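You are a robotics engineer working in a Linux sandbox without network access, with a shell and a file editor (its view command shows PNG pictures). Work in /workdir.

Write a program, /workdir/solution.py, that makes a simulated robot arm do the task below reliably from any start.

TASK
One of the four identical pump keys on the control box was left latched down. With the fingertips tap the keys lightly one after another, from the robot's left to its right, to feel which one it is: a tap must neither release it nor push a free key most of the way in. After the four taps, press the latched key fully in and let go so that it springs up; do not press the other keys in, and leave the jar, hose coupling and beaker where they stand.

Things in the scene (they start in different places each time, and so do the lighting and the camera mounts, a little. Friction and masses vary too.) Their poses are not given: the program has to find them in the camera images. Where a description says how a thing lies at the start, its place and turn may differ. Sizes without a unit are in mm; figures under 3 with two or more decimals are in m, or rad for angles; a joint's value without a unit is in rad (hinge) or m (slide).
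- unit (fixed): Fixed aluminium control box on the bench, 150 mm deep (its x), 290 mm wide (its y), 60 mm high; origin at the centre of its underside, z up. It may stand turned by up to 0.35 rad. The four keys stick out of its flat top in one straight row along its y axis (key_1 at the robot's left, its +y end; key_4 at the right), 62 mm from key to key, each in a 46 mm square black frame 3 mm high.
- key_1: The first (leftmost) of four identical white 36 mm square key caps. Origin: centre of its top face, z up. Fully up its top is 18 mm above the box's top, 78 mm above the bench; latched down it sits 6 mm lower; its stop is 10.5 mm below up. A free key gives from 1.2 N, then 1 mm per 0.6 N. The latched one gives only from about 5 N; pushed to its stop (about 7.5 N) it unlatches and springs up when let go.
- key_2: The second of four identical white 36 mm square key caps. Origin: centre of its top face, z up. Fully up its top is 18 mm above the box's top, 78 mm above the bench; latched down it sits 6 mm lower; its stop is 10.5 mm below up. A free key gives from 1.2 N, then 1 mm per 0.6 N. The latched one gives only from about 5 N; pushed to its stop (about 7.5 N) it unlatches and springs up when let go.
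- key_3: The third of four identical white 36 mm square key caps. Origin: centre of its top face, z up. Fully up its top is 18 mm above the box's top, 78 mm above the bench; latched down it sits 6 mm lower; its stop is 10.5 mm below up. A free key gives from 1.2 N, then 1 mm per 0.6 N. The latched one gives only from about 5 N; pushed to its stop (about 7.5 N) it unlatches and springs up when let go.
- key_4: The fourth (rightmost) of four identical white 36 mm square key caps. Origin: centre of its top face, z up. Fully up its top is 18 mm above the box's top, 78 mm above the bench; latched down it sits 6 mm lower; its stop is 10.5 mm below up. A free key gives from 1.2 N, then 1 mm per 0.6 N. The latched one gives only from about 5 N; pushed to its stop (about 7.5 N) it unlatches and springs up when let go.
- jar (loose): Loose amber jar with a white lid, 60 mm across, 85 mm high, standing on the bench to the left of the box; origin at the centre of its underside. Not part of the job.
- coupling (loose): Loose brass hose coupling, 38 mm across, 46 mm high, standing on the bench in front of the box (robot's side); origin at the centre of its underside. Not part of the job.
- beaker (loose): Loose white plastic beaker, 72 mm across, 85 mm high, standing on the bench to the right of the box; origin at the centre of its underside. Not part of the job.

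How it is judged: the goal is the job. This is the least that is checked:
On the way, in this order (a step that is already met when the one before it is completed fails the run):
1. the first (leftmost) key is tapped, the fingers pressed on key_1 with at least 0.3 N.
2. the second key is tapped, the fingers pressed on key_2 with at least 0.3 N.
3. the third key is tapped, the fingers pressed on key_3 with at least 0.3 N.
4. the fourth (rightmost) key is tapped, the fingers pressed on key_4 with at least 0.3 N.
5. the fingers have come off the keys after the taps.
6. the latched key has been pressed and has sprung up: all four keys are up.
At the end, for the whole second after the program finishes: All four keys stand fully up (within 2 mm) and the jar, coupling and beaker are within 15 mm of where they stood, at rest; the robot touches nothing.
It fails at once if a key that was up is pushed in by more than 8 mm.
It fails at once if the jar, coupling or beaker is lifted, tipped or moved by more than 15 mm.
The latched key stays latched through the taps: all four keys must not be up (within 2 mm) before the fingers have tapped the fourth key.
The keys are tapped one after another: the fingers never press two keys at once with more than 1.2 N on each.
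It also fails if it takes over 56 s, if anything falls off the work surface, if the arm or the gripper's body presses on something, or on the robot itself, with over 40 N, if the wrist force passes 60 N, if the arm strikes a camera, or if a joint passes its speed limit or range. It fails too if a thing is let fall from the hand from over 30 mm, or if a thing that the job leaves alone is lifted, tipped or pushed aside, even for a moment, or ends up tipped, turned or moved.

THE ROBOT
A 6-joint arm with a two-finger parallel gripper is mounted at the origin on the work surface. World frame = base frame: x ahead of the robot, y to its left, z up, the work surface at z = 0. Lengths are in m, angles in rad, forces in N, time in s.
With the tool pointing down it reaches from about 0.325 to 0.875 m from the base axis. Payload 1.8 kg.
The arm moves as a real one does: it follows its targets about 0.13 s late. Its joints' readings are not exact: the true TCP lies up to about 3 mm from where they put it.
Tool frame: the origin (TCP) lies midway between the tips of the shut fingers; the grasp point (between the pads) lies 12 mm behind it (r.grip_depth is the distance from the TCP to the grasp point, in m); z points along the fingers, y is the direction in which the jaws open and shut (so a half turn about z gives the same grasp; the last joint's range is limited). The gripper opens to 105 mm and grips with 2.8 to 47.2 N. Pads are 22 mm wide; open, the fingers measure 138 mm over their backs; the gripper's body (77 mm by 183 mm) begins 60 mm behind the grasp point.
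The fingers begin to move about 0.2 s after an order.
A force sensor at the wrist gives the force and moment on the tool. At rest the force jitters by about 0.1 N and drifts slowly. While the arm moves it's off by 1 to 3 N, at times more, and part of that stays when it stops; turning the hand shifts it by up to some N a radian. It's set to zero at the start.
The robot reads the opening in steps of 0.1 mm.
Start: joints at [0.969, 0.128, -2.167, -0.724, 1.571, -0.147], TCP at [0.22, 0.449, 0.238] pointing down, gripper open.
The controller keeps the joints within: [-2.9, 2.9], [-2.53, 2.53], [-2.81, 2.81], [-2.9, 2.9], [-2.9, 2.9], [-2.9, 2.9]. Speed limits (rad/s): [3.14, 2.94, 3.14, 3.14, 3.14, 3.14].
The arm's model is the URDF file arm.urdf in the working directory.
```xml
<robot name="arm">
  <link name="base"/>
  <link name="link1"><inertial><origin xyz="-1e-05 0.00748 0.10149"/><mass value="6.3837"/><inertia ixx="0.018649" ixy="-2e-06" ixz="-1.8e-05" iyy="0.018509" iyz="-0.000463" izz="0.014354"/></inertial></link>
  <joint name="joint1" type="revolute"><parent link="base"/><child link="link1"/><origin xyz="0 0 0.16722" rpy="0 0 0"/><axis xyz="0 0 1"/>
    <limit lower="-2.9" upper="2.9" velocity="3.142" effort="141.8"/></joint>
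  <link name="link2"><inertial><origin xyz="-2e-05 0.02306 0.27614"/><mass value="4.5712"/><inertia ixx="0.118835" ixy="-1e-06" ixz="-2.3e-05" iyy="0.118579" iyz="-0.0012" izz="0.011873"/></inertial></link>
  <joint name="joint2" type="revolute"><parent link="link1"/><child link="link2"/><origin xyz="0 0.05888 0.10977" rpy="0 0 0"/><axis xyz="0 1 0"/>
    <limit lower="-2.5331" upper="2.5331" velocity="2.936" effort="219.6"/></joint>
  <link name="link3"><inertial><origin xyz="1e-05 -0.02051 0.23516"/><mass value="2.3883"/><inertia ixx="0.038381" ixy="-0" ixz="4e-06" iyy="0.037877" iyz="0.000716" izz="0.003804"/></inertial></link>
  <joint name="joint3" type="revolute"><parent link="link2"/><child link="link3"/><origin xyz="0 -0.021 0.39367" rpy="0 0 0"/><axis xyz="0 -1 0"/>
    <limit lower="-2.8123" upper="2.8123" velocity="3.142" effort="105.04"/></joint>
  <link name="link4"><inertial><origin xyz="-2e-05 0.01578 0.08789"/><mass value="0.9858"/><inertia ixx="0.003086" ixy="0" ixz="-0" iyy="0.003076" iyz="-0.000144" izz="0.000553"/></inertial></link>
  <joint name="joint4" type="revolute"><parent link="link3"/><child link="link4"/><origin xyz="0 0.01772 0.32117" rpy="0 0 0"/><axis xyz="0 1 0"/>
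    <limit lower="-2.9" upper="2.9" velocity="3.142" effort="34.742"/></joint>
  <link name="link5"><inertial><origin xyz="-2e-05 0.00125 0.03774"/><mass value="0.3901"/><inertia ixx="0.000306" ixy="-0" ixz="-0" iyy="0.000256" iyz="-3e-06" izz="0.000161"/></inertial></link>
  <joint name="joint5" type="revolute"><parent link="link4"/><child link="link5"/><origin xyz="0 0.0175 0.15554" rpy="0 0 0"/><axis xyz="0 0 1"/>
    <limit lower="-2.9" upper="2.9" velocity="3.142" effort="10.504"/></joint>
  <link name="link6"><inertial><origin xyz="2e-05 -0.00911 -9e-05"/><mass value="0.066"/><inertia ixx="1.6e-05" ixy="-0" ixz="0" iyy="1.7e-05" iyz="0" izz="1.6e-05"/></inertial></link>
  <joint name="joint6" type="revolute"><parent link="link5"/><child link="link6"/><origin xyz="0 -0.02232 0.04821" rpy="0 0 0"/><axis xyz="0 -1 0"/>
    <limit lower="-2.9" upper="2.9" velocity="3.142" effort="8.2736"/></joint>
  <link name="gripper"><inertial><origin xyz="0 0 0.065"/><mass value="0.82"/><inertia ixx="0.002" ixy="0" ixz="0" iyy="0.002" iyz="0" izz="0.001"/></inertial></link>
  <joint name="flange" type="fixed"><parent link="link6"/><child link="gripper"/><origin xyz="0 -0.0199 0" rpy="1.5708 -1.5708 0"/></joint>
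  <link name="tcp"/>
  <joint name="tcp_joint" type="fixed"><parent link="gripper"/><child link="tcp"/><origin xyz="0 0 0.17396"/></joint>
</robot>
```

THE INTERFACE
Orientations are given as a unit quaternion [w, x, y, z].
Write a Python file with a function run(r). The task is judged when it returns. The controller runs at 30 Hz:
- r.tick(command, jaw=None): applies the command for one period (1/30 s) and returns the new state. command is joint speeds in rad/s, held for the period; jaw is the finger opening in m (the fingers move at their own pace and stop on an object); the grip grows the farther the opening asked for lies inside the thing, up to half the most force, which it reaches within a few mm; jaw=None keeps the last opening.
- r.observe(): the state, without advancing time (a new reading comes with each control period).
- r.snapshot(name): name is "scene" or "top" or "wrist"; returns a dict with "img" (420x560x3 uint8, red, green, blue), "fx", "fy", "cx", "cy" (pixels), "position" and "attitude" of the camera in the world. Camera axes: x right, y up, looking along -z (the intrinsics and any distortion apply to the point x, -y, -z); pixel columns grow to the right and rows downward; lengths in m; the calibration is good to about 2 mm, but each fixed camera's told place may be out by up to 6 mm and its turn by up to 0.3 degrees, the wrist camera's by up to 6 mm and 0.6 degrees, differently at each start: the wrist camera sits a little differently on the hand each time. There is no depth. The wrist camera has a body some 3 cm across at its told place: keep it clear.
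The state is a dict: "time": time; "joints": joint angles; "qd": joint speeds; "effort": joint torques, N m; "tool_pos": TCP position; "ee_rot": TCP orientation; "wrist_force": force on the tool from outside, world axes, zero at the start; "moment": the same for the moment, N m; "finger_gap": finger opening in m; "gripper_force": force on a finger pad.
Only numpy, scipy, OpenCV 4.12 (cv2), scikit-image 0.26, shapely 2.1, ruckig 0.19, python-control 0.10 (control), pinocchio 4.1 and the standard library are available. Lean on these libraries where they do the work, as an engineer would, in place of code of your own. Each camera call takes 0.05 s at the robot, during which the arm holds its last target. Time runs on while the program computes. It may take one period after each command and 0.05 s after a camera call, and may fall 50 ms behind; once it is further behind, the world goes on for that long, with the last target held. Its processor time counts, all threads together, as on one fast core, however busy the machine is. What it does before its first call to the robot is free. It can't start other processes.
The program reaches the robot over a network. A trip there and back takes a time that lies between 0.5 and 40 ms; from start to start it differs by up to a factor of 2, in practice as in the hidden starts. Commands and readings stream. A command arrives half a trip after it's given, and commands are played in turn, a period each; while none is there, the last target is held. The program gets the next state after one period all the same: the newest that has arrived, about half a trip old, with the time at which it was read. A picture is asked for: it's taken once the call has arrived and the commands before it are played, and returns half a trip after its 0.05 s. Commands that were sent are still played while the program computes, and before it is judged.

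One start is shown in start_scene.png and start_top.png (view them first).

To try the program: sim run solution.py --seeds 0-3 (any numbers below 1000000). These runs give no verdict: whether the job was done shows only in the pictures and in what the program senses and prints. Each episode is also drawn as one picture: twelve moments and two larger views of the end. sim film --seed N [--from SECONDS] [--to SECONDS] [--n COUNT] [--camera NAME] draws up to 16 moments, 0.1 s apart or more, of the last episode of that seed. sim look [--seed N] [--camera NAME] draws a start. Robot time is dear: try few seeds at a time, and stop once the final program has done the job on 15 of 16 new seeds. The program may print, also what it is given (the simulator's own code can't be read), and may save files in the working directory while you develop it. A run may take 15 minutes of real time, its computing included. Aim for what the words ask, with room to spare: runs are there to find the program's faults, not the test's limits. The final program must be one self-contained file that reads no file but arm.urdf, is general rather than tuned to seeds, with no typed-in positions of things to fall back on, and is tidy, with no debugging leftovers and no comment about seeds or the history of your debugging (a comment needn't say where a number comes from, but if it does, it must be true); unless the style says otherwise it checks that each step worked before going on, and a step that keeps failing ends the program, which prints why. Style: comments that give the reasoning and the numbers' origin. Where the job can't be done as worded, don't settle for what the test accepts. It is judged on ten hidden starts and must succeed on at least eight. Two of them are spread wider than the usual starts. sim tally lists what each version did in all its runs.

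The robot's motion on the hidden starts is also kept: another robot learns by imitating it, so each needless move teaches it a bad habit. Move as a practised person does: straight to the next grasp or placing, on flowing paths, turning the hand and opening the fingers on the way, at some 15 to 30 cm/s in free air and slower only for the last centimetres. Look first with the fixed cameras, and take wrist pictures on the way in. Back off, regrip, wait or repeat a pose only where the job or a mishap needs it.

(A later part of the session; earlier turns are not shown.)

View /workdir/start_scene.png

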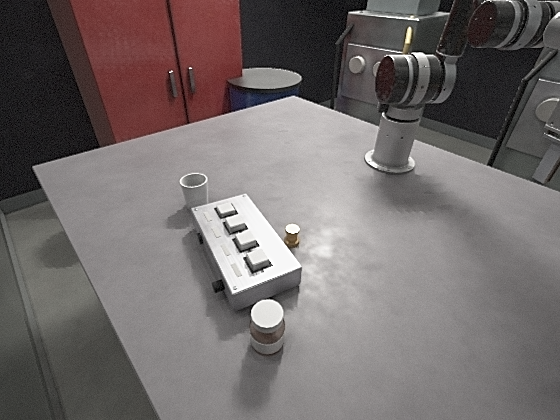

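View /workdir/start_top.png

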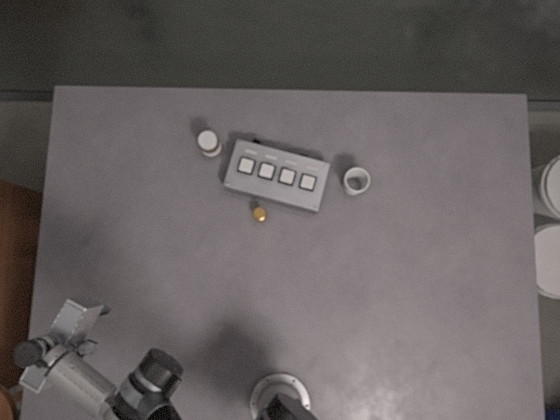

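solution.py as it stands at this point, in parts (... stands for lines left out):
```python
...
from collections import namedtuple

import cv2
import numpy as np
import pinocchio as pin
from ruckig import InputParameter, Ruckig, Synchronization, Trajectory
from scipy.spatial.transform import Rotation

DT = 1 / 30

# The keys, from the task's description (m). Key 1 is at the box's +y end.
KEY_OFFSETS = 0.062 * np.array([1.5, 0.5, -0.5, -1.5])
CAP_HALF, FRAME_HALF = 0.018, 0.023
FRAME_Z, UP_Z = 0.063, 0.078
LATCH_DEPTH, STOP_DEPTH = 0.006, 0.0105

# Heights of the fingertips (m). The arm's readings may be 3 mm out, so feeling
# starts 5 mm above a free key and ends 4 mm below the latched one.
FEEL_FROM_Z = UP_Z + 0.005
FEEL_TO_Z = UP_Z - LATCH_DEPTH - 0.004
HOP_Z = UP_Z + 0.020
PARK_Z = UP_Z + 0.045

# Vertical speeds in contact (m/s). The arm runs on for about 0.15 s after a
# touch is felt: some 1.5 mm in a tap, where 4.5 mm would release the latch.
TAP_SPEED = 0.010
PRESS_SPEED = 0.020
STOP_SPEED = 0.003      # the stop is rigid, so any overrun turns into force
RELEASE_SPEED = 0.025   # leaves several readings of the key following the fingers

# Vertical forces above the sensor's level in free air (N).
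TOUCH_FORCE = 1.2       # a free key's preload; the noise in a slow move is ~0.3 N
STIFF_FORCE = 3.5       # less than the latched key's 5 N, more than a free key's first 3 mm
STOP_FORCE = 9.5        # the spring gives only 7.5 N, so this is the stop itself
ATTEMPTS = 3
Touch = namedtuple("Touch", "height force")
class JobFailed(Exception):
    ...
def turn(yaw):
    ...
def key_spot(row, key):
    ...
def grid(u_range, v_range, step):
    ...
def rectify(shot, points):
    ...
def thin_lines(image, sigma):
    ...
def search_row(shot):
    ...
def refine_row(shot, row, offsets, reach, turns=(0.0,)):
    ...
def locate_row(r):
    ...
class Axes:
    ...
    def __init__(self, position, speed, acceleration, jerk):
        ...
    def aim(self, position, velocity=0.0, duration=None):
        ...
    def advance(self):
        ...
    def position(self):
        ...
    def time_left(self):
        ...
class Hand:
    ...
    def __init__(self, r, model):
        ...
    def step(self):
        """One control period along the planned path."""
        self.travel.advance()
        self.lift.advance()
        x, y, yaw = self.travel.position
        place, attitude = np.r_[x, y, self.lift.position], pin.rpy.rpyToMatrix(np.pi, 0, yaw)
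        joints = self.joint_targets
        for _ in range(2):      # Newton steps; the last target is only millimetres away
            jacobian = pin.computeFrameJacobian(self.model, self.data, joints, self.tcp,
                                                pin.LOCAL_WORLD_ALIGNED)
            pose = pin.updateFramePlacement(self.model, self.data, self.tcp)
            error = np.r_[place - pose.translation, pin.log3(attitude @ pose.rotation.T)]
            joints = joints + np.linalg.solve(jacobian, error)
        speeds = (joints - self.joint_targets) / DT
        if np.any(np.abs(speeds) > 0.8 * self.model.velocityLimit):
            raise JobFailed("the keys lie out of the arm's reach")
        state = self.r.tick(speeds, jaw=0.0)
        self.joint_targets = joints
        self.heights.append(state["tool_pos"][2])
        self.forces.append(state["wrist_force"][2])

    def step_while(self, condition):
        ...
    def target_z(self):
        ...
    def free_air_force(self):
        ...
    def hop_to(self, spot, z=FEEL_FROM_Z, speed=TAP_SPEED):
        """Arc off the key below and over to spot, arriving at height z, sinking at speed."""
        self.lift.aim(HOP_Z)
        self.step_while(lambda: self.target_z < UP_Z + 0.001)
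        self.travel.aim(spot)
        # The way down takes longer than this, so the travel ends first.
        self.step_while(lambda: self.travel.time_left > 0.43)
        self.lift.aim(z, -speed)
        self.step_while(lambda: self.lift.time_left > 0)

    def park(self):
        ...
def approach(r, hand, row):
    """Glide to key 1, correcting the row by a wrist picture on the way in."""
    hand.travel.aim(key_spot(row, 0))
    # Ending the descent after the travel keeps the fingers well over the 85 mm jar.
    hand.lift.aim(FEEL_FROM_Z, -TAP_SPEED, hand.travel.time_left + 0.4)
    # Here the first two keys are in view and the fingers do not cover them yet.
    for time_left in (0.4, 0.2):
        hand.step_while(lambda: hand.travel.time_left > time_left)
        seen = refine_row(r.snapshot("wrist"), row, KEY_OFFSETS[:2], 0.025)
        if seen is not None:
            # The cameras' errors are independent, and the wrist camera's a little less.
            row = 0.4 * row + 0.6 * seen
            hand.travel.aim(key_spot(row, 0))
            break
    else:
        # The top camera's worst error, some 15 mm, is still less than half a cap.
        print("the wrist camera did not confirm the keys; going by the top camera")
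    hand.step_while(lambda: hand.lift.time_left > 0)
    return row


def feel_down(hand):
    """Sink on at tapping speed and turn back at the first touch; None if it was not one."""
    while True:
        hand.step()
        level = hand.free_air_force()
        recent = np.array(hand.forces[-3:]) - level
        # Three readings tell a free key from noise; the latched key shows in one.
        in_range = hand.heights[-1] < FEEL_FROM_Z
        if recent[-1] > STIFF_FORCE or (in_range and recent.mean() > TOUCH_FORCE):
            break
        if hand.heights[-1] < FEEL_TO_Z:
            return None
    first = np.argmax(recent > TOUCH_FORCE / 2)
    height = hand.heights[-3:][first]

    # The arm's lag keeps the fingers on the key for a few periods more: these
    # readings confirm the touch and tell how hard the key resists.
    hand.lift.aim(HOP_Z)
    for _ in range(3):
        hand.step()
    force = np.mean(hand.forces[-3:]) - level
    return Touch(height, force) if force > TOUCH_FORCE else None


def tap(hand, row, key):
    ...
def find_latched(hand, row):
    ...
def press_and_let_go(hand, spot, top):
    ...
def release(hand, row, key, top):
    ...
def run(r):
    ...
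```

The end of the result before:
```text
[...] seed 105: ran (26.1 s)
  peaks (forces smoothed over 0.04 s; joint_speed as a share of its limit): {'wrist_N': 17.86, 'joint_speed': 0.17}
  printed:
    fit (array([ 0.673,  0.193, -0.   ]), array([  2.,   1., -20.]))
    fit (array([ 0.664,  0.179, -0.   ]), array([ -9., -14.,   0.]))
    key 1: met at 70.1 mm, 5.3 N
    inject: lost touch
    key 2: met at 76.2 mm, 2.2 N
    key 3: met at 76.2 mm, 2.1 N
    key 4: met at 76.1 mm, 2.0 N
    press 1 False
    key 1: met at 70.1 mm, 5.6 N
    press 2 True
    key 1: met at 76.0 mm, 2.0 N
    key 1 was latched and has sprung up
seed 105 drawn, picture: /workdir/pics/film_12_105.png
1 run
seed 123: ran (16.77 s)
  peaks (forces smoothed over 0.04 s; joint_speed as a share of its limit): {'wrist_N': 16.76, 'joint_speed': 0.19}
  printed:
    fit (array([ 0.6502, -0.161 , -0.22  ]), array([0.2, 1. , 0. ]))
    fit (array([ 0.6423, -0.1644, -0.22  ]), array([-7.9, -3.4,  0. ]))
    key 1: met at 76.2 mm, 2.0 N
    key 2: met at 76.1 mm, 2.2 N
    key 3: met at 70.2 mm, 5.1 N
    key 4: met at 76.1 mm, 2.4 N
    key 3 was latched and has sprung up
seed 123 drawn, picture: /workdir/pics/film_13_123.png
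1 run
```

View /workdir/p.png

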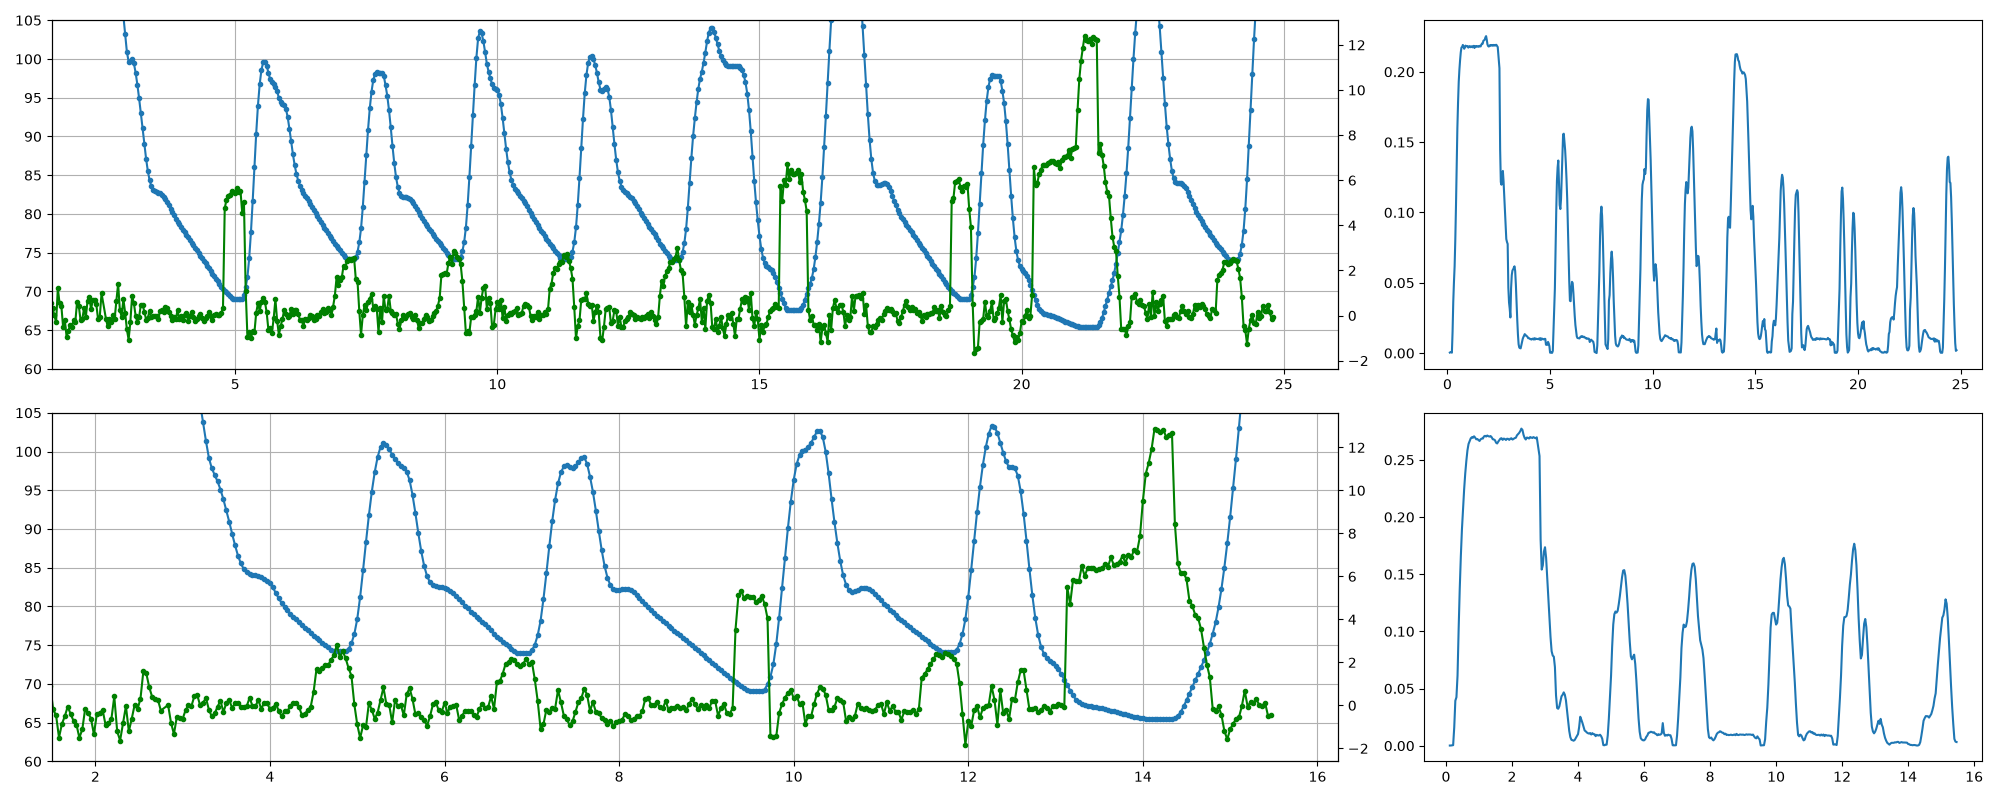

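```bash
cd /workdir; sim film --seed 105 --from 4.9 --to 13.4 --n 5 --camera wrist; sim film --seed 123 --from 4.7 --to 11.8 --n 4 --camera wrist; ls -t pics | head -2; cp pics/$(ls -t pics | sed -n 2p) a.png;  cp pics/$(ls -t pics | sed -n 1p) b.png
```

View /workdir/a.png

View /workdir/b.png

```text
picture: /workdir/pics/part_0_105.png
picture: /workdir/pics/part_1_123.png
part_1_123.png
part_0_105.png
```

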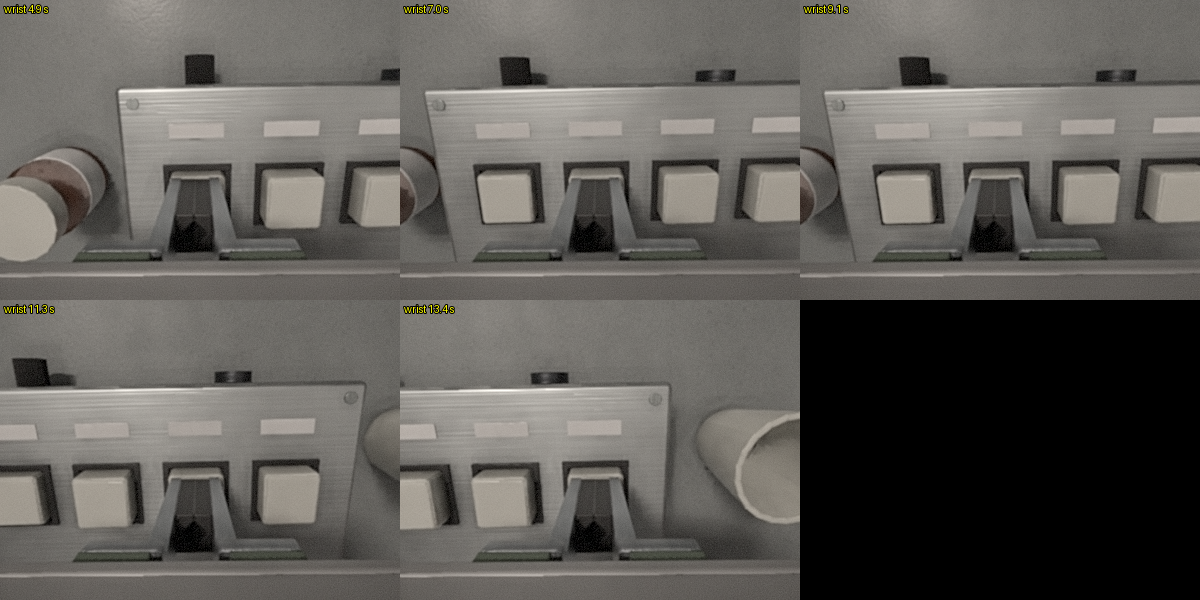

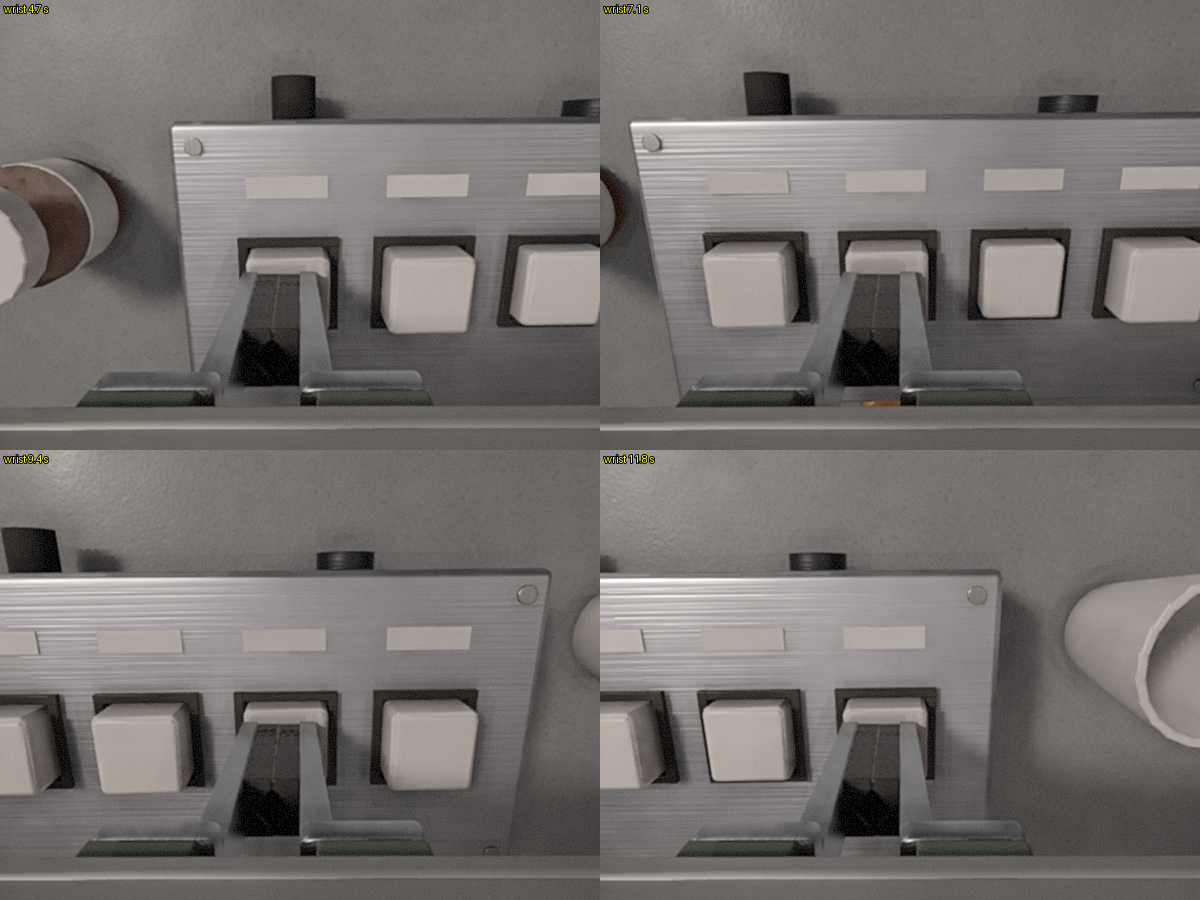

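```bash
cd /workdir; python3 - <<'E'
s=open('solution.py').read()
def rep(a,b):
    global s
    assert s.count(a)==1,a
    s=s.replace(a,b)
rep('''        speeds = (joints - self.joint_targets) / DT
        if np.any(np.abs(speeds) > 0.8 * self.model.velocityLimit):
            raise JobFailed("the keys lie out of the arm's reach")
        state = self.r.tick(speeds, jaw=0.0)
''','''        state = self.r.tick((joints - self.joint_targets) / DT, jaw=0.0)
''')
rep('''on the way in."""
    hand.travel.aim''','''on the way in."""
    for key in range(len(KEY_OFFSETS)):
        if not REACH[0] < np.hypot(*key_spot(row, key)[:2]) < REACH[1]:
            raise JobFailed(f"key {key + 1} is out of the arm's reach")
    hand.travel.aim''')
rep("DT = 1 / 30\n","DT = 1 / 30\nREACH = (0.325, 0.875)      # from the base axis with the tool pointing down (m)\n")
rep('''# Vertical speeds in contact (m/s). The arm runs on for about 0.15 s after a
# touch is felt: some 1.5 mm in a tap, where 4.5 mm would release the latch.''','''# Vertical speeds in contact (m/s). The arm's lag carries a tap about 1.5 mm
# into the latched key (4.5 mm would release it) and 2 mm into a free one.''')
rep("# What" ,"# What") if "# What" in s else None
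rep('''        # The way down takes longer than this, so the travel ends first.''','''        # The way down takes a little longer than this, so the travel ends first.''')
rep('''        if hand.heights[-1] < FEEL_TO_Z:''','''        if hand.heights[-1] < FEEL_TO_Z or hand.target_z < FEEL_TO_Z - 0.004:''') if False else None
open('solution.py','w').write(s)
E
cat solution.py; sim run solution.py --seeds 200-203
```

```text
"""Find the latched pump key by touch and release it.

The top camera finds the row of keys, and a wrist picture on the way in
corrects it. The shut fingertips then tap the keys from left to right. The
latched key is met 6 mm lower than the others and resists harder; it is pressed
to its stop, and is felt to follow the fingers up as they leave it.
"""
from collections import namedtuple

import cv2
import numpy as np
import pinocchio as pin
from ruckig import InputParameter, Ruckig, Synchronization, Trajectory
from scipy.spatial.transform import Rotation

DT = 1 / 30
REACH = (0.325, 0.875)      # from the base axis with the tool pointing down (m)

# The keys, from the task's description (m). Key 1 is at the box's +y end.
KEY_OFFSETS = 0.062 * np.array([1.5, 0.5, -0.5, -1.5])
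CAP_HALF, FRAME_HALF = 0.018, 0.023
FRAME_Z, UP_Z = 0.063, 0.078
LATCH_DEPTH, STOP_DEPTH = 0.006, 0.0105

# Heights of the fingertips (m). The arm's readings may be 3 mm out, so feeling
# starts 5 mm above a free key and ends 4 mm below the latched one.
FEEL_FROM_Z = UP_Z + 0.005
FEEL_TO_Z = UP_Z - LATCH_DEPTH - 0.004
HOP_Z = UP_Z + 0.020
PARK_Z = UP_Z + 0.045

# Vertical speeds in contact (m/s). The arm's lag carries a tap about 1.5 mm
# into the latched key (4.5 mm would release it) and 2 mm into a free one.
TAP_SPEED = 0.010
PRESS_SPEED = 0.020
STOP_SPEED = 0.003      # the stop is rigid, so any overrun turns into force
RELEASE_SPEED = 0.025   # leaves several readings of the key following the fingers

# Vertical forces above the sensor's level in free air (N).
TOUCH_FORCE = 1.2       # a free key's preload; the noise in a slow move is ~0.3 N
STIFF_FORCE = 3.5       # less than the latched key's 5 N, more than a free key's first 3 mm
STOP_FORCE = 9.5        # the spring gives only 7.5 N, so this is the stop itself

ATTEMPTS = 3

Touch = namedtuple("Touch", "height force")


class JobFailed(Exception):
    """A step did not work and repeating it did not help."""


# ------------------------------------------------------------------ vision
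# A row pose is (x, y, yaw) of the middle of the row of keys. The black frames
# are the feature: they stand out in any light and do not move with the latch.

def turn(yaw):
    return np.array([[np.cos(yaw), -np.sin(yaw)], [np.sin(yaw), np.cos(yaw)]])


def key_spot(row, key):
    """(x, y, yaw) of the hand over a key's centre, square with the cap."""
    return np.r_[row[:2] + turn(row[2]) @ [0, KEY_OFFSETS[key]], row[2]]


def grid(u_range, v_range, step):
    """Points of a rectangle, as an array indexed [u, v, coordinate]."""
    axes = [lo + step * np.arange(round((hi - lo) / step) + 1) for lo, hi in (u_range, v_range)]
    return np.stack(np.meshgrid(*axes, indexing="ij"), axis=-1)


def rectify(shot, points):
    """Brightness of world points (x, y) in the plane of the frames' tops."""
    attitude = Rotation.from_quat(shot["attitude"], scalar_first=True).as_matrix()
    world = np.dstack([points, np.full(points.shape[:2], FRAME_Z)])
    x, y, z = np.moveaxis((world - shot["position"]) @ attitude, -1, 0)
    columns = np.float32(shot["cx"] - shot["fx"] * x / z)
    rows = np.float32(shot["cy"] + shot["fy"] * y / z)
    grey = np.float32(cv2.cvtColor(shot["img"], cv2.COLOR_RGB2GRAY))
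    return cv2.remap(grey, columns, rows, cv2.INTER_LINEAR, borderMode=cv2.BORDER_REPLICATE)


def thin_lines(image, sigma):
    """Keep detail about sigma pixels wide; drop noise, shading and plain areas."""
    return cv2.GaussianBlur(image, (0, 0), sigma / 2) - cv2.GaussianBlur(image, (0, 0), sigma * 2)


def search_row(shot):
    """Rough row pose from a search of the arm's whole reach, or None if there is no row."""
    step, half = 0.003, 0.030       # about a pixel of the top camera; half a key's patch
    bench = grid((0.20, 0.95), (-0.66, 0.66), step)
    image = thin_lines(rectify(shot, bench), 1.4)
    patch = grid((-half, half), (-half, half), step)
    best_score, best_row = 0.35, None   # a true row scores 0.5 to 0.8
    for yaw in np.arange(-0.5, 0.51, 0.04):     # the box is turned by 0.35 rad at most
        from_centre = np.abs(patch @ turn(yaw)).max(axis=-1)
        frame = np.exp(-((from_centre - (CAP_HALF + FRAME_HALF) / 2) / step) ** 2)
        template = thin_lines(np.float32(-frame), 1.4)
        likeness = cv2.matchTemplate(image, template, cv2.TM_CCOEFF_NORMED)
        shifts = np.rint(np.outer(KEY_OFFSETS, turn(yaw)[:, 1]) / step).astype(int)
        keys = np.array([np.roll(likeness, -shift, axis=(0, 1)) for shift in shifts])
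        # The worst key makes half the score, so that three keys and an edge cannot pass for the row.
        _, score, _, (v, u) = cv2.minMaxLoc((keys.min(axis=0) + keys.mean(axis=0)) / 2)
        if score > best_score:
            best_score, best_row = score, np.r_[bench[u, v] + half, yaw]
    return best_row


def refine_row(shot, row, offsets, reach, turns=(0.0,)):
    """Fit the frames of the keys at these offsets, within reach of where row puts them.

    Returns the fitted row pose, or None if the picture does not show them there.
    """
    step, border = 0.001, FRAME_HALF + 0.006
    low = np.array([-border, min(offsets) - border])
    high = np.array([border, max(offsets) + border])

    # Draw the frames as this camera sees them: the caps stand up and hide a part.
    eye = (shot["position"][:2] - row[:2]) @ turn(row[2])
    stretch = (shot["position"][2] - FRAME_Z) / (shot["position"][2] - UP_Z)
    square = np.array([[-1, -1], [-1, 1], [1, 1], [1, -1]])
    template = np.full(np.rint((high - low) / step).astype(int) + 1, 255, np.uint8)
    for v in offsets:
        frame, foot = FRAME_HALF * square + [0, v], CAP_HALF * square + [0, v]
        cap = np.vstack([foot, eye + stretch * (foot - eye)])
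        for outline, shade in ((frame, 0), (cap, 255)):
            pixels = np.rint((outline - low) / step).astype(np.int32)[:, ::-1].copy()
            cv2.fillConvexPoly(template, cv2.convexHull(pixels), shade)
    template = thin_lines(np.float32(template), 3)

    window = grid(*zip(low - reach, high + reach), step)
    fits = []
    for yaw in row[2] + np.asarray(turns):
        image = thin_lines(rectify(shot, row[:2] + window @ turn(yaw).T), 3)
        _, score, _, (v, u) = cv2.minMaxLoc(cv2.matchTemplate(image, template, cv2.TM_CCOEFF_NORMED))
        shift = step * np.array([u, v]) - reach
        fits.append((score, np.r_[row[:2] + turn(yaw) @ shift, yaw]))
    score, fitted = max(fits, key=lambda fit: fit[0])
    # A true fit correlates at about 0.8, and at 0.55 under glare.
    return fitted if score > 0.4 else None


def locate_row(r):
    """Row pose by the top camera."""
    for _ in range(ATTEMPTS):
        shot = r.snapshot("top")
        row = search_row(shot)
        if row is not None:
            row = refine_row(shot, row, KEY_OFFSETS, 0.006, np.linspace(-0.04, 0.04, 9))
        if row is not None:
            return row
    raise JobFailed("the top camera does not show the row of keys")


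# ------------------------------------------------------------------ motion

class Axes:
    """Jerk-limited motion of a few coordinates that can be re-aimed on the move."""

    def __init__(self, position, speed, acceleration, jerk):
        n = len(position)
        self.planner, self.plan, self.state = Ruckig(n), Trajectory(n), InputParameter(n)
        self.state.current_position = list(position)
        self.state.max_velocity = speed
        self.state.max_acceleration = acceleration
        self.state.max_jerk = jerk
        self.state.synchronization = Synchronization.Phase      # straight lines
        self.aim(position)

    def aim(self, position, velocity=0.0, duration=None):
        """Head for position; pass it at velocity, which is then kept up."""
        self.state.target_position = list(np.atleast_1d(position))
        self.state.target_velocity = [velocity] * self.state.degrees_of_freedom
        self.state.minimum_duration = duration
        self.planner.calculate(self.state, self.plan)
        self.clock = 0.0

    def advance(self):
        self.clock += DT
        state = self.state
        (state.current_position, state.current_velocity,
         state.current_acceleration) = self.plan.at_time(self.clock)

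    @property
    def position(self):
        return np.array(self.state.current_position)

    @property
    def time_left(self):
        return self.plan.duration - self.clock


class Hand:
    """The shut fingers, pointing down.

    Travel (x, y, yaw) and height are planned apart, so that overlapping them
    rounds the corners of a path.
    """

    def __init__(self, r, model):
        self.r, self.model, self.data = r, model, model.createData()
        self.tcp = model.getFrameId("tcp")
        state = r.observe()
        self.joint_targets = np.array(state["joints"])
        x, y, z = state["tool_pos"]
        attitude = Rotation.from_quat(state["ee_rot"], scalar_first=True).as_matrix()
        yaw = np.arctan2(attitude[1, 0], attitude[0, 0])
        # 0.2 m/s an axis is 0.28 m/s on a diagonal. Height changes gently, as
        # the arm overshoots by some 2 mm when braked hard.
        self.travel = Axes([x, y, yaw], [0.2, 0.2, 1.0], [0.55, 0.55, 3.0], [4.0, 4.0, 20.0])
        self.lift = Axes([z], [0.15], [0.35], [5.0])
        self.heights, self.forces = [z], [state["wrist_force"][2]]      # as measured

    def step(self):
        """One control period along the planned path."""
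        self.travel.advance()
        self.lift.advance()
        x, y, yaw = self.travel.position
        place, attitude = np.r_[x, y, self.lift.position], pin.rpy.rpyToMatrix(np.pi, 0, yaw)
        joints = self.joint_targets
        for _ in range(2):      # Newton steps; the last target is only millimetres away
            jacobian = pin.computeFrameJacobian(self.model, self.data, joints, self.tcp,
                                                pin.LOCAL_WORLD_ALIGNED)
            pose = pin.updateFramePlacement(self.model, self.data, self.tcp)
            error = np.r_[place - pose.translation, pin.log3(attitude @ pose.rotation.T)]
            joints = joints + np.linalg.solve(jacobian, error)
        state = self.r.tick((joints - self.joint_targets) / DT, jaw=0.0)
        self.joint_targets = joints
        self.heights.append(state["tool_pos"][2])
        self.forces.append(state["wrist_force"][2])

    def step_while(self, condition):
        while condition():
            self.step()

    @property
    def target_z(self):
        return self.lift.position[0]

    def free_air_force(self):
        """The sensor's level over the last half second, leaving out the newest readings.

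        Its zero wanders as the arm moves, so every touch is judged against this.
        """
        return np.median(self.forces[-18:-3])

    def hop_to(self, spot, z=FEEL_FROM_Z, speed=TAP_SPEED):
        """Arc off the key below and over to spot, arriving at height z, sinking at speed."""
        self.lift.aim(HOP_Z)
        self.step_while(lambda: self.target_z < UP_Z + 0.001)
        self.travel.aim(spot)
        # The way down takes a little longer than this, so the travel ends first.
        self.step_while(lambda: self.travel.time_left > 0.43)
        self.lift.aim(z, -speed)
        self.step_while(lambda: self.lift.time_left > 0)

    def park(self):
        """Rise clear of the keys and come to rest."""
        self.lift.aim(max(PARK_Z, self.target_z))
        # The arm follows 0.13 s late.
        self.step_while(lambda: max(self.lift.time_left, self.travel.time_left) > -0.13)


# ------------------------------------------------------------------ the job

def approach(r, hand, row):
    """Glide to key 1, correcting the row by a wrist picture on the way in."""
    for key in range(len(KEY_OFFSETS)):
        if not REACH[0] < np.hypot(*key_spot(row, key)[:2]) < REACH[1]:
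            raise JobFailed(f"key {key + 1} is out of the arm's reach")
    hand.travel.aim(key_spot(row, 0))
    # Ending the descent after the travel keeps the fingers well over the 85 mm jar.
    hand.lift.aim(FEEL_FROM_Z, -TAP_SPEED, hand.travel.time_left + 0.4)
    # Here the first two keys are in view and the fingers do not cover them yet.
    for time_left in (0.4, 0.2):
        hand.step_while(lambda: hand.travel.time_left > time_left)
        seen = refine_row(r.snapshot("wrist"), row, KEY_OFFSETS[:2], 0.025)
        if seen is not None:
            # The cameras' errors are independent, and the wrist camera's a little less.
            row = 0.4 * row + 0.6 * seen
            hand.travel.aim(key_spot(row, 0))
            break
    else:
        # The top camera's worst error, some 15 mm, is still less than half a cap.
        print("the wrist camera did not confirm the keys; going by the top camera")
    hand.step_while(lambda: hand.lift.time_left > 0)
    return row


def feel_down(hand):
    """Sink on at tapping speed and turn back at the first touch; None if it was not one."""
    while True:
        hand.step()
        level = hand.free_air_force()
        recent = np.array(hand.forces[-3:]) - level
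        # Three readings tell a free key from noise; the latched key shows in one.
        in_range = hand.heights[-1] < FEEL_FROM_Z
        if recent[-1] > STIFF_FORCE or (in_range and recent.mean() > TOUCH_FORCE):
            break
        if hand.heights[-1] < FEEL_TO_Z:
            return None
    first = np.argmax(recent > TOUCH_FORCE / 2)
    height = hand.heights[-3:][first]

    # The arm's lag keeps the fingers on the key for a few periods more: these
    # readings confirm the touch and tell how hard the key resists.
    hand.lift.aim(HOP_Z)
    for _ in range(3):
        hand.step()
    force = np.mean(hand.forces[-3:]) - level
    return Touch(height, force) if force > TOUCH_FORCE else None


def tap(hand, row, key):
    """Tap the key that the hand is coming down on."""
    for attempt in range(ATTEMPTS):
        if attempt:
            hand.hop_to(key_spot(row, key))
        touch = feel_down(hand)
        if touch is not None:
            print(f"key {key + 1}: met at {touch.height * 1000:.1f} mm, {touch.force:.1f} N")
            return touch
    raise JobFailed(f"key {key + 1} could not be felt")


def find_latched(hand, row):
    """Tap the keys from left to right; return the latched one and the height of its top."""
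    for attempt in range(ATTEMPTS):
        touches = []
        for key in range(len(KEY_OFFSETS)):
            if key or attempt:      # the approach itself ends on key 1
                hand.hop_to(key_spot(row, key))
            touches.append(tap(hand, row, key))
        heights, forces = np.transpose(touches)
        key = int(np.argmin(heights))
        # Pressing a free key in would spoil the job, so all the signs must agree.
        others = np.delete(heights, key)
        sunk = others.min() - heights[key] > LATCH_DEPTH / 2 > np.ptp(others)
        if sunk and key == np.argmax(forces):
            return key, heights[key]
    raise JobFailed("no one key feels both lower and stiffer than the others")


def press_and_let_go(hand, spot, top):
    """Press the key at spot, its top at this height, to its stop; True if it follows up."""
    stop = top - (STOP_DEPTH - LATCH_DEPTH)
    hand.hop_to(spot, top + 0.004, PRESS_SPEED)
    level = hand.free_air_force()
    hand.lift.aim(stop, -STOP_SPEED, (hand.target_z - stop) / PRESS_SPEED)
    # The depth limit holds should the force never come; the frame is 4.5 mm below the stop.
    hand.step_while(lambda: hand.forces[-1] - level < STOP_FORCE and hand.target_z > stop - 0.004)

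    start = len(hand.forces)
    hand.lift.aim(top, RELEASE_SPEED)
    hand.step_while(lambda: hand.target_z < top + LATCH_DEPTH)
    hand.lift.aim(PARK_Z)
    hand.step_while(lambda: hand.heights[-1] < top + LATCH_DEPTH)

    # Above its latched height only a released key still pushes on the fingers (2 to 4 N).
    above = np.array(hand.heights[start:]) - top
    pushes = np.array(hand.forces[start:])[(above > 0.001) & (above < 0.0045)] - level
    return len(pushes) > 0 and np.median(pushes) > TOUCH_FORCE


def release(hand, row, key, top):
    """Unlatch the key and make sure that it has come up."""
    spot = key_spot(row, key)
    for _ in range(ATTEMPTS):
        if press_and_let_go(hand, spot, top):
            return
        # It may be up after all, and must not be pressed then: a tap settles it.
        hand.hop_to(spot)
        if tap(hand, row, key).height > top + LATCH_DEPTH / 2:
            return
    raise JobFailed(f"key {key + 1} stays latched")


def run(r):
    hand = Hand(r, pin.buildModelFromUrdf("arm.urdf"))
    try:
        row = approach(r, hand, locate_row(r))
        key, top = find_latched(hand, row)
        release(hand, row, key, top)
        print(f"key {key + 1} was latched and has sprung up")
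    except JobFailed as why:
        print(f"stopped: {why}")
    hand.park()
seed 200: ran (16.43 s)
  peaks (forces smoothed over 0.04 s; joint_speed as a share of its limit): {'wrist_N': 18.42, 'joint_speed': 0.17}
  printed:
    key 1: met at 76.1 mm, 2.0 N
    key 2: met at 74.9 mm, 2.1 N
    key 3: met at 70.2 mm, 5.4 N
    key 4: met at 76.2 mm, 2.0 N
    key 3 was latched and has sprung up
seed 201: ran (16.5 s)
  peaks (forces smoothed over 0.04 s; joint_speed as a share of its limit): {'wrist_N': 18.18, 'joint_speed': 0.15}
  printed:
    key 1: met at 76.1 mm, 2.4 N
    key 2: met at 70.1 mm, 5.0 N
    key 3: met at 75.9 mm, 2.0 N
    key 4: met at 76.0 mm, 2.1 N
    key 2 was latched and has sprung up
seed 202: ran (16.5 s)
  peaks (forces smoothed over 0.04 s; joint_speed as a share of its limit): {'wrist_N': 16.81, 'joint_speed': 0.18}
  printed:
    key 1: met at 76.3 mm, 2.2 N
    key 2: met at 76.4 mm, 2.0 N
    key 3: met at 76.2 mm, 2.0 N
    key 4: met at 70.4 mm, 5.6 N
    key 4 was latched and has sprung up
seed 203: ran (16.6 s)
  peaks (forces smoothed over 0.04 s; joint_speed as a share of its limit): {'wrist_N': 18.82, 'joint_speed': 0.16}
  printed:
    key 1: met at 70.2 mm, 5.2 N
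    key 2: met at 76.2 mm, 1.8 N
    key 3: met at 75.5 mm, 2.1 N
    key 4: met at 76.2 mm, 2.3 N
    key 1 was latched and has sprung up
seed 200 drawn, picture: /workdir/pics/film_17_200.png
seed 201 drawn, picture: /workdir/pics/film_17_201.png
seed 202 drawn, picture: /workdir/pics/film_17_202.png
seed 203 drawn, picture: /workdir/pics/film_17_203.png
4 run
```

```bash
cd /workdir; sim run solution.py --seeds 204-209 | tee o1.txt | grep -v drawn; sim run solution.py --seeds 210-215 | tee o2.txt | grep -v drawn; sim tally; python3 - <<'E'
import cv2,glob,numpy as np
T=[]
for s in range(200,216):
    im=cv2.imread(glob.glob(f'pics/film_*_{s}.png')[0]);w=cv2.resize(im[675:,:600],(300,225))
    T.append(np.hstack([im[:225,:300],im[450:675,900:],w]))
for k in (0,1):cv2.imwrite(f'e{k}.png',np.vstack([np.hstack(T[i:i+2]) for i in range(8*k,8*k+8,2)]))
E
```

View /workdir/e0.png

View /workdir/e1.png

```text
seed 204: ran (15.97 s)
  peaks (forces smoothed over 0.04 s; joint_speed as a share of its limit): {'wrist_N': 18.53, 'joint_speed': 0.17}
  printed:
    key 1: met at 76.2 mm, 1.9 N
    key 2: met at 76.2 mm, 1.6 N
    key 3: met at 70.3 mm, 5.3 N
    key 4: met at 76.2 mm, 2.1 N
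    key 3 was latched and has sprung up
seed 205: ran (17.13 s)
  peaks (forces smoothed over 0.04 s; joint_speed as a share of its limit): {'wrist_N': 17.36, 'joint_speed': 0.21}
  printed:
    key 1: met at 76.2 mm, 1.9 N
    key 2: met at 70.2 mm, 5.4 N
    key 3: met at 76.0 mm, 2.0 N
    key 4: met at 76.1 mm, 2.0 N
    key 2 was latched and has sprung up
seed 206: ran (15.63 s)
  peaks (forces smoothed over 0.04 s; joint_speed as a share of its limit): {'wrist_N': 19.94, 'joint_speed': 0.17}
  printed:
    key 1: met at 76.0 mm, 2.2 N
    key 2: met at 76.1 mm, 1.8 N
    key 3: met at 75.8 mm, 2.1 N
    key 4: met at 70.3 mm, 5.3 N
    key 4 was latched and has sprung up
seed 207: ran (16.3 s)
  peaks (forces smoothed over 0.04 s; joint_speed as a share of its limit): {'wrist_N': 17.93, 'joint_speed': 0.18}
  printed:
    key 1: met at 76.0 mm, 2.2 N
    key 2: met at 76.0 mm, 1.9 N
    key 3: met at 70.2 mm, 5.2 N
    key 4: met at 76.2 mm, 2.2 N
    key 3 was latched and has sprung up
seed 208: ran (16.37 s)
  peaks (forces smoothed over 0.04 s; joint_speed as a share of its limit): {'wrist_N': 15.52, 'joint_speed': 0.16}
  printed:
    key 1: met at 76.1 mm, 2.1 N
    key 2: met at 76.1 mm, 2.1 N
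    key 3: met at 76.2 mm, 1.9 N
    key 4: met at 70.2 mm, 5.3 N
    key 4 was latched and has sprung up
seed 209: ran (16.67 s)
  peaks (forces smoothed over 0.04 s; joint_speed as a share of its limit): {'wrist_N': 18.29, 'joint_speed': 0.19}
  printed:
    key 1: met at 70.1 mm, 5.2 N
    key 2: met at 76.2 mm, 1.9 N
    key 3: met at 76.2 mm, 2.0 N
    key 4: met at 76.2 mm, 2.1 N
    key 1 was latched and has sprung up
6 run
seed 210: ran (16.33 s)
  peaks (forces smoothed over 0.04 s; joint_speed as a share of its limit): {'wrist_N': 18.84, 'joint_speed': 0.18}
  printed:
    key 1: met at 76.0 mm, 2.0 N
    key 2: met at 76.1 mm, 2.1 N
    key 3: met at 70.2 mm, 5.3 N
    key 4: met at 76.2 mm, 2.0 N
    key 3 was latched and has sprung up
seed 211: ran (16.73 s)
  peaks (forces smoothed over 0.04 s; joint_speed as a share of its limit): {'wrist_N': 17.95, 'joint_speed': 0.18}
  printed:
    key 1: met at 76.1 mm, 2.1 N
    key 2: met at 70.3 mm, 5.2 N
    key 3: met at 76.2 mm, 1.5 N
    key 4: met at 75.9 mm, 1.9 N
    key 2 was latched and has sprung up
seed 212: ran (16.13 s)
  peaks (forces smoothed over 0.04 s; joint_speed as a share of its limit): {'wrist_N': 18.9, 'joint_speed': 0.18}
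  printed:
    key 1: met at 76.2 mm, 2.1 N
    key 2: met at 76.2 mm, 2.5 N
    key 3: met at 76.1 mm, 2.3 N
    key 4: met at 70.3 mm, 5.3 N
    key 4 was latched and has sprung up
seed 213: ran (15.6 s)
  peaks (forces smoothed over 0.04 s; joint_speed as a share of its limit): {'wrist_N': 20.03, 'joint_speed': 0.18}
  printed:
    key 1: met at 76.2 mm, 2.2 N
    key 2: met at 70.5 mm, 5.6 N
    key 3: met at 76.2 mm, 2.0 N
    key 4: met at 76.3 mm, 2.0 N
    key 2 was latched and has sprung up
seed 214: ran (15.73 s)
  peaks (forces smoothed over 0.04 s; joint_speed as a share of its limit): {'wrist_N': 16.78, 'joint_speed': 0.19}
  printed:
    key 1: met at 76.3 mm, 1.7 N
    key 2: met at 76.3 mm, 1.9 N
    key 3: met at 76.3 mm, 1.8 N
    key 4: met at 70.2 mm, 5.0 N
    key 4 was latched and has sprung up
seed 215: ran (16.13 s)
  peaks (forces smoothed over 0.04 s; joint_speed as a share of its limit): {'wrist_N': 16.88, 'joint_speed': 0.18}
  printed:
    key 1: met at 75.9 mm, 1.9 N
    key 2: met at 76.1 mm, 2.1 N
    key 3: met at 70.3 mm, 5.3 N
    key 4: met at 76.2 mm, 2.2 N
    key 3 was latched and has sprung up
6 run
version 1, grab.py: 3 runs, on seeds 0-2; peak wrist force 0 N, highest fall 0 mm, largest shift of a thing to be left alone 0 mm
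version 2, exp.py: 2 runs, on seeds 0-1; peak wrist force 8 N, highest fall 0 mm, largest shift of a thing to be left alone 0 mm
version 3, dev.py: 3 runs, on seeds 2-4; peak wrist force 23 N, highest fall 0 mm, largest shift of a thing to be left alone 0 mm
version 4, dev.py: 3 runs, on seeds 5-7; peak wrist force 20 N, highest fall 0 mm, largest shift of a thing to be left alone 0 mm
version 5, dev.py: 1 runs, on seeds 105; peak wrist force 18 N, highest fall 0 mm, largest shift of a thing to be left alone 0 mm
version 6, dev.py: 1 runs, on seeds 123; peak wrist force 17 N, highest fall 0 mm, largest shift of a thing to be left alone 0 mm
version 7, solution.py as it stands: 16 runs, on seeds 200-215; peak wrist force 20 N, highest fall 0 mm, largest shift of a thing to be left alone 0 mm
```

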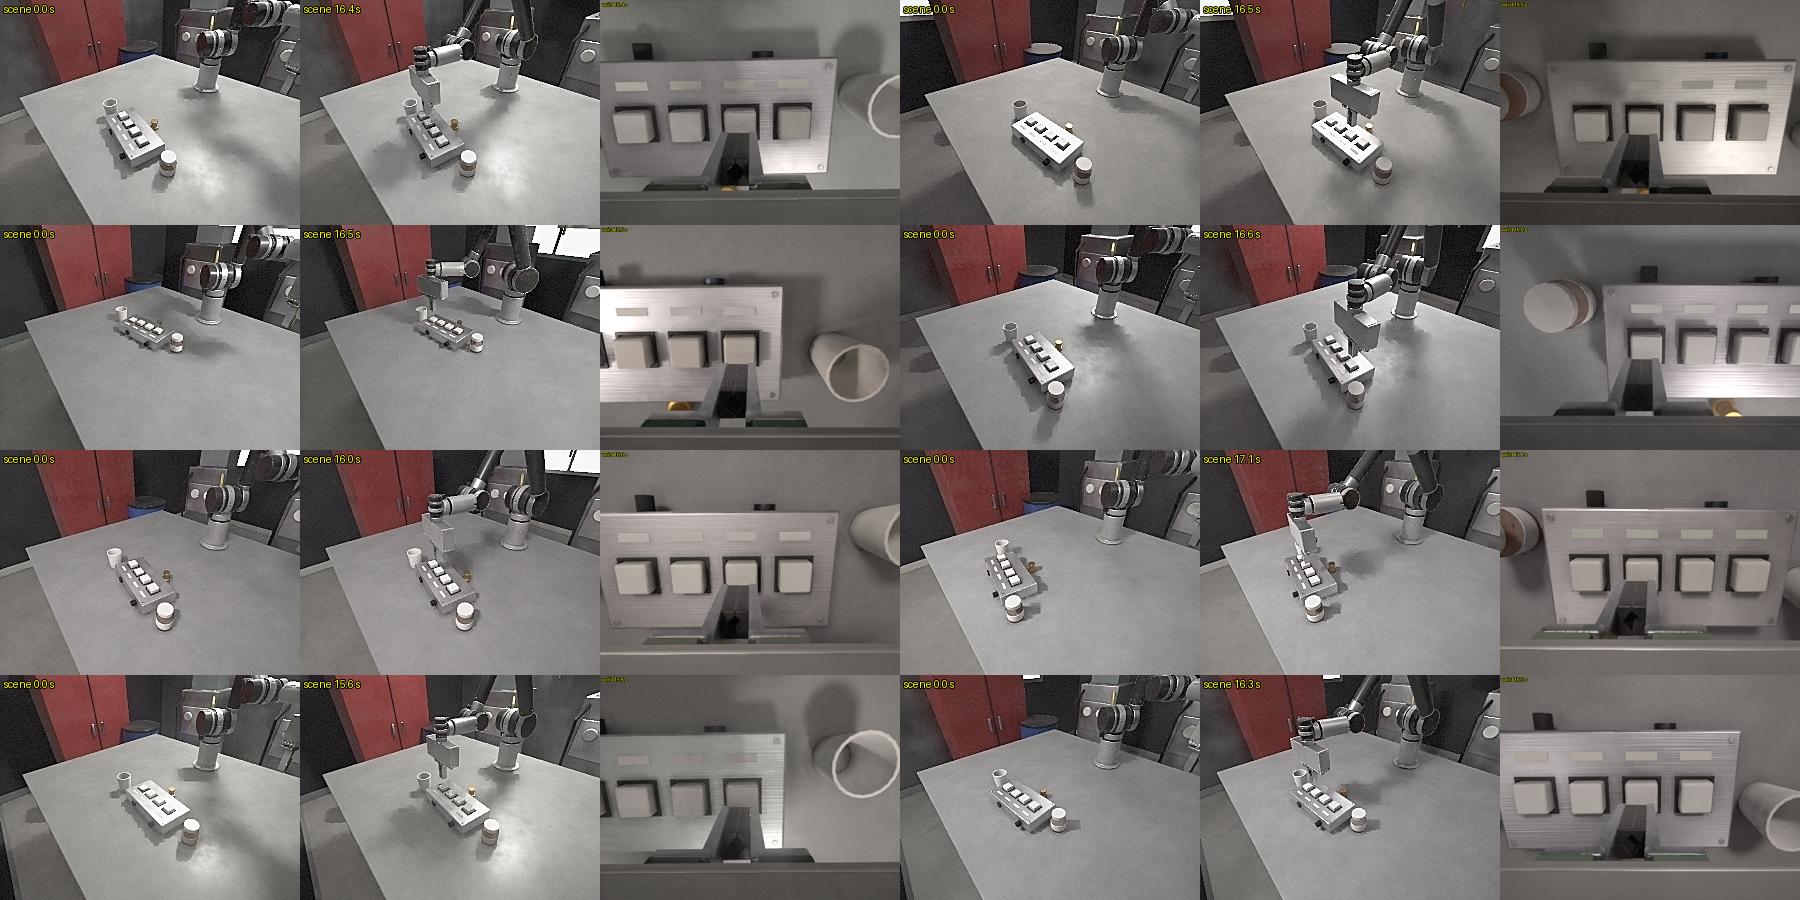

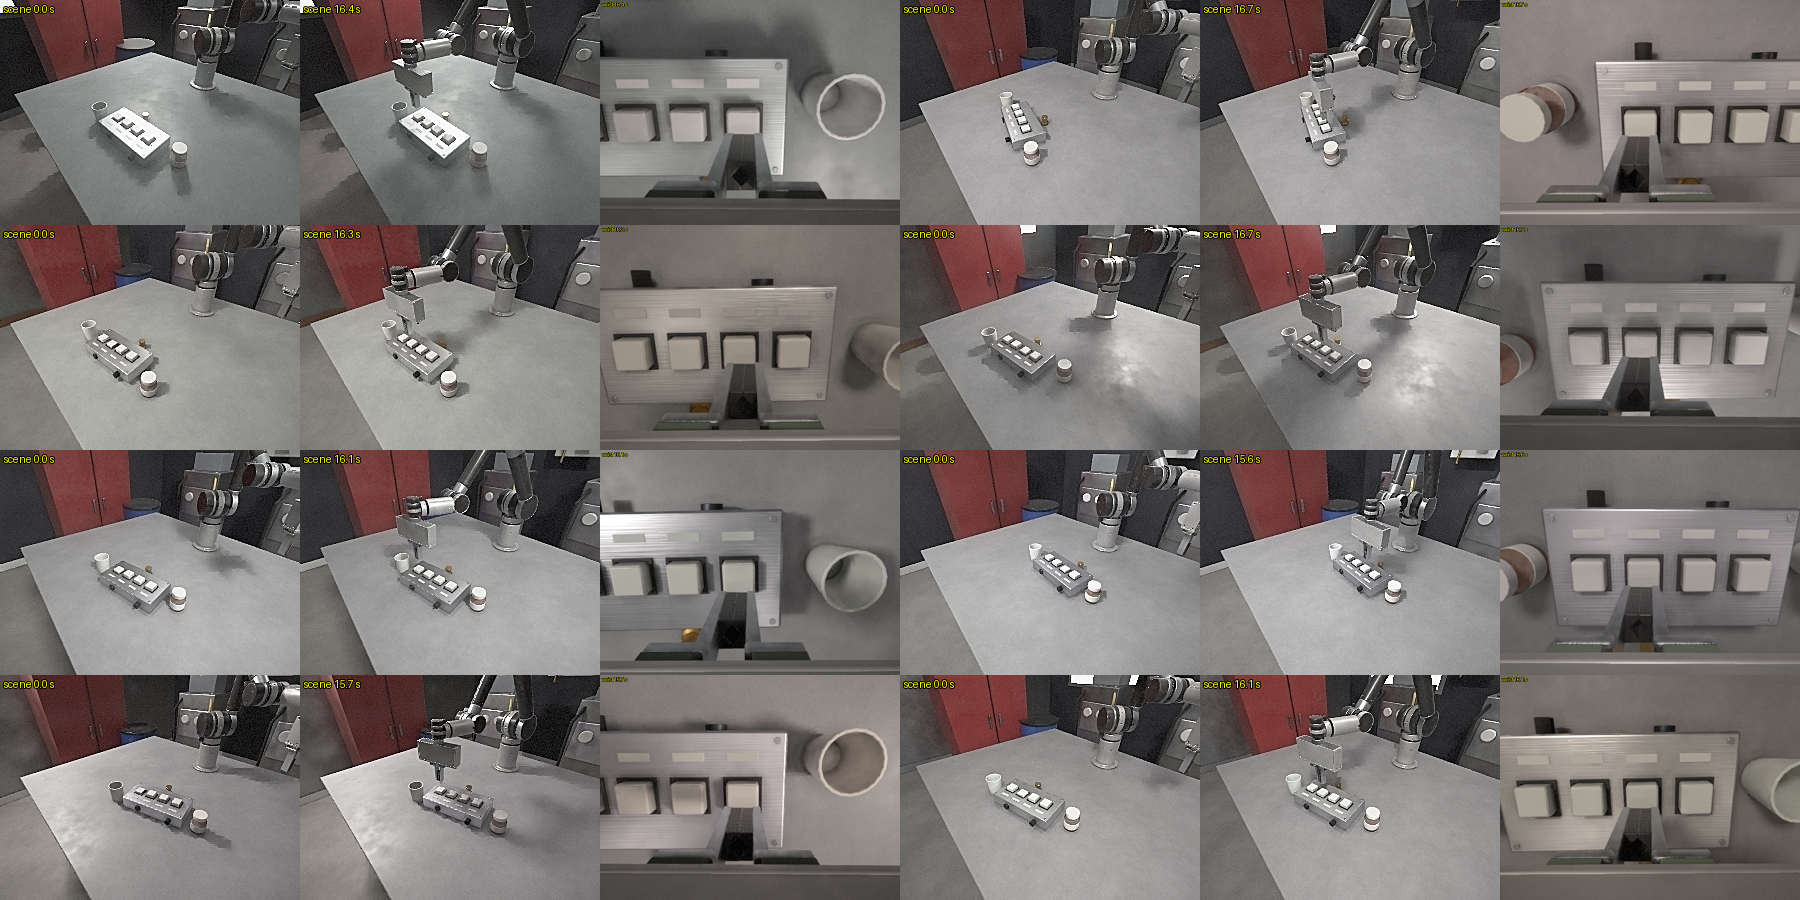

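```bash
cd /workdir; rm -rf data __pycache__ grab.py exp.py dev.py rect.py pl.py pl2.py pl3.py tv.py tv[2-5].py wrap.txt inj.txt looks.txt o1.txt o2.txt a.png b.png m.png p.png e0.png e1.png; ls
```

```text
arm.urdf
pics
solution.py
start_scene.png
start_top.png
```

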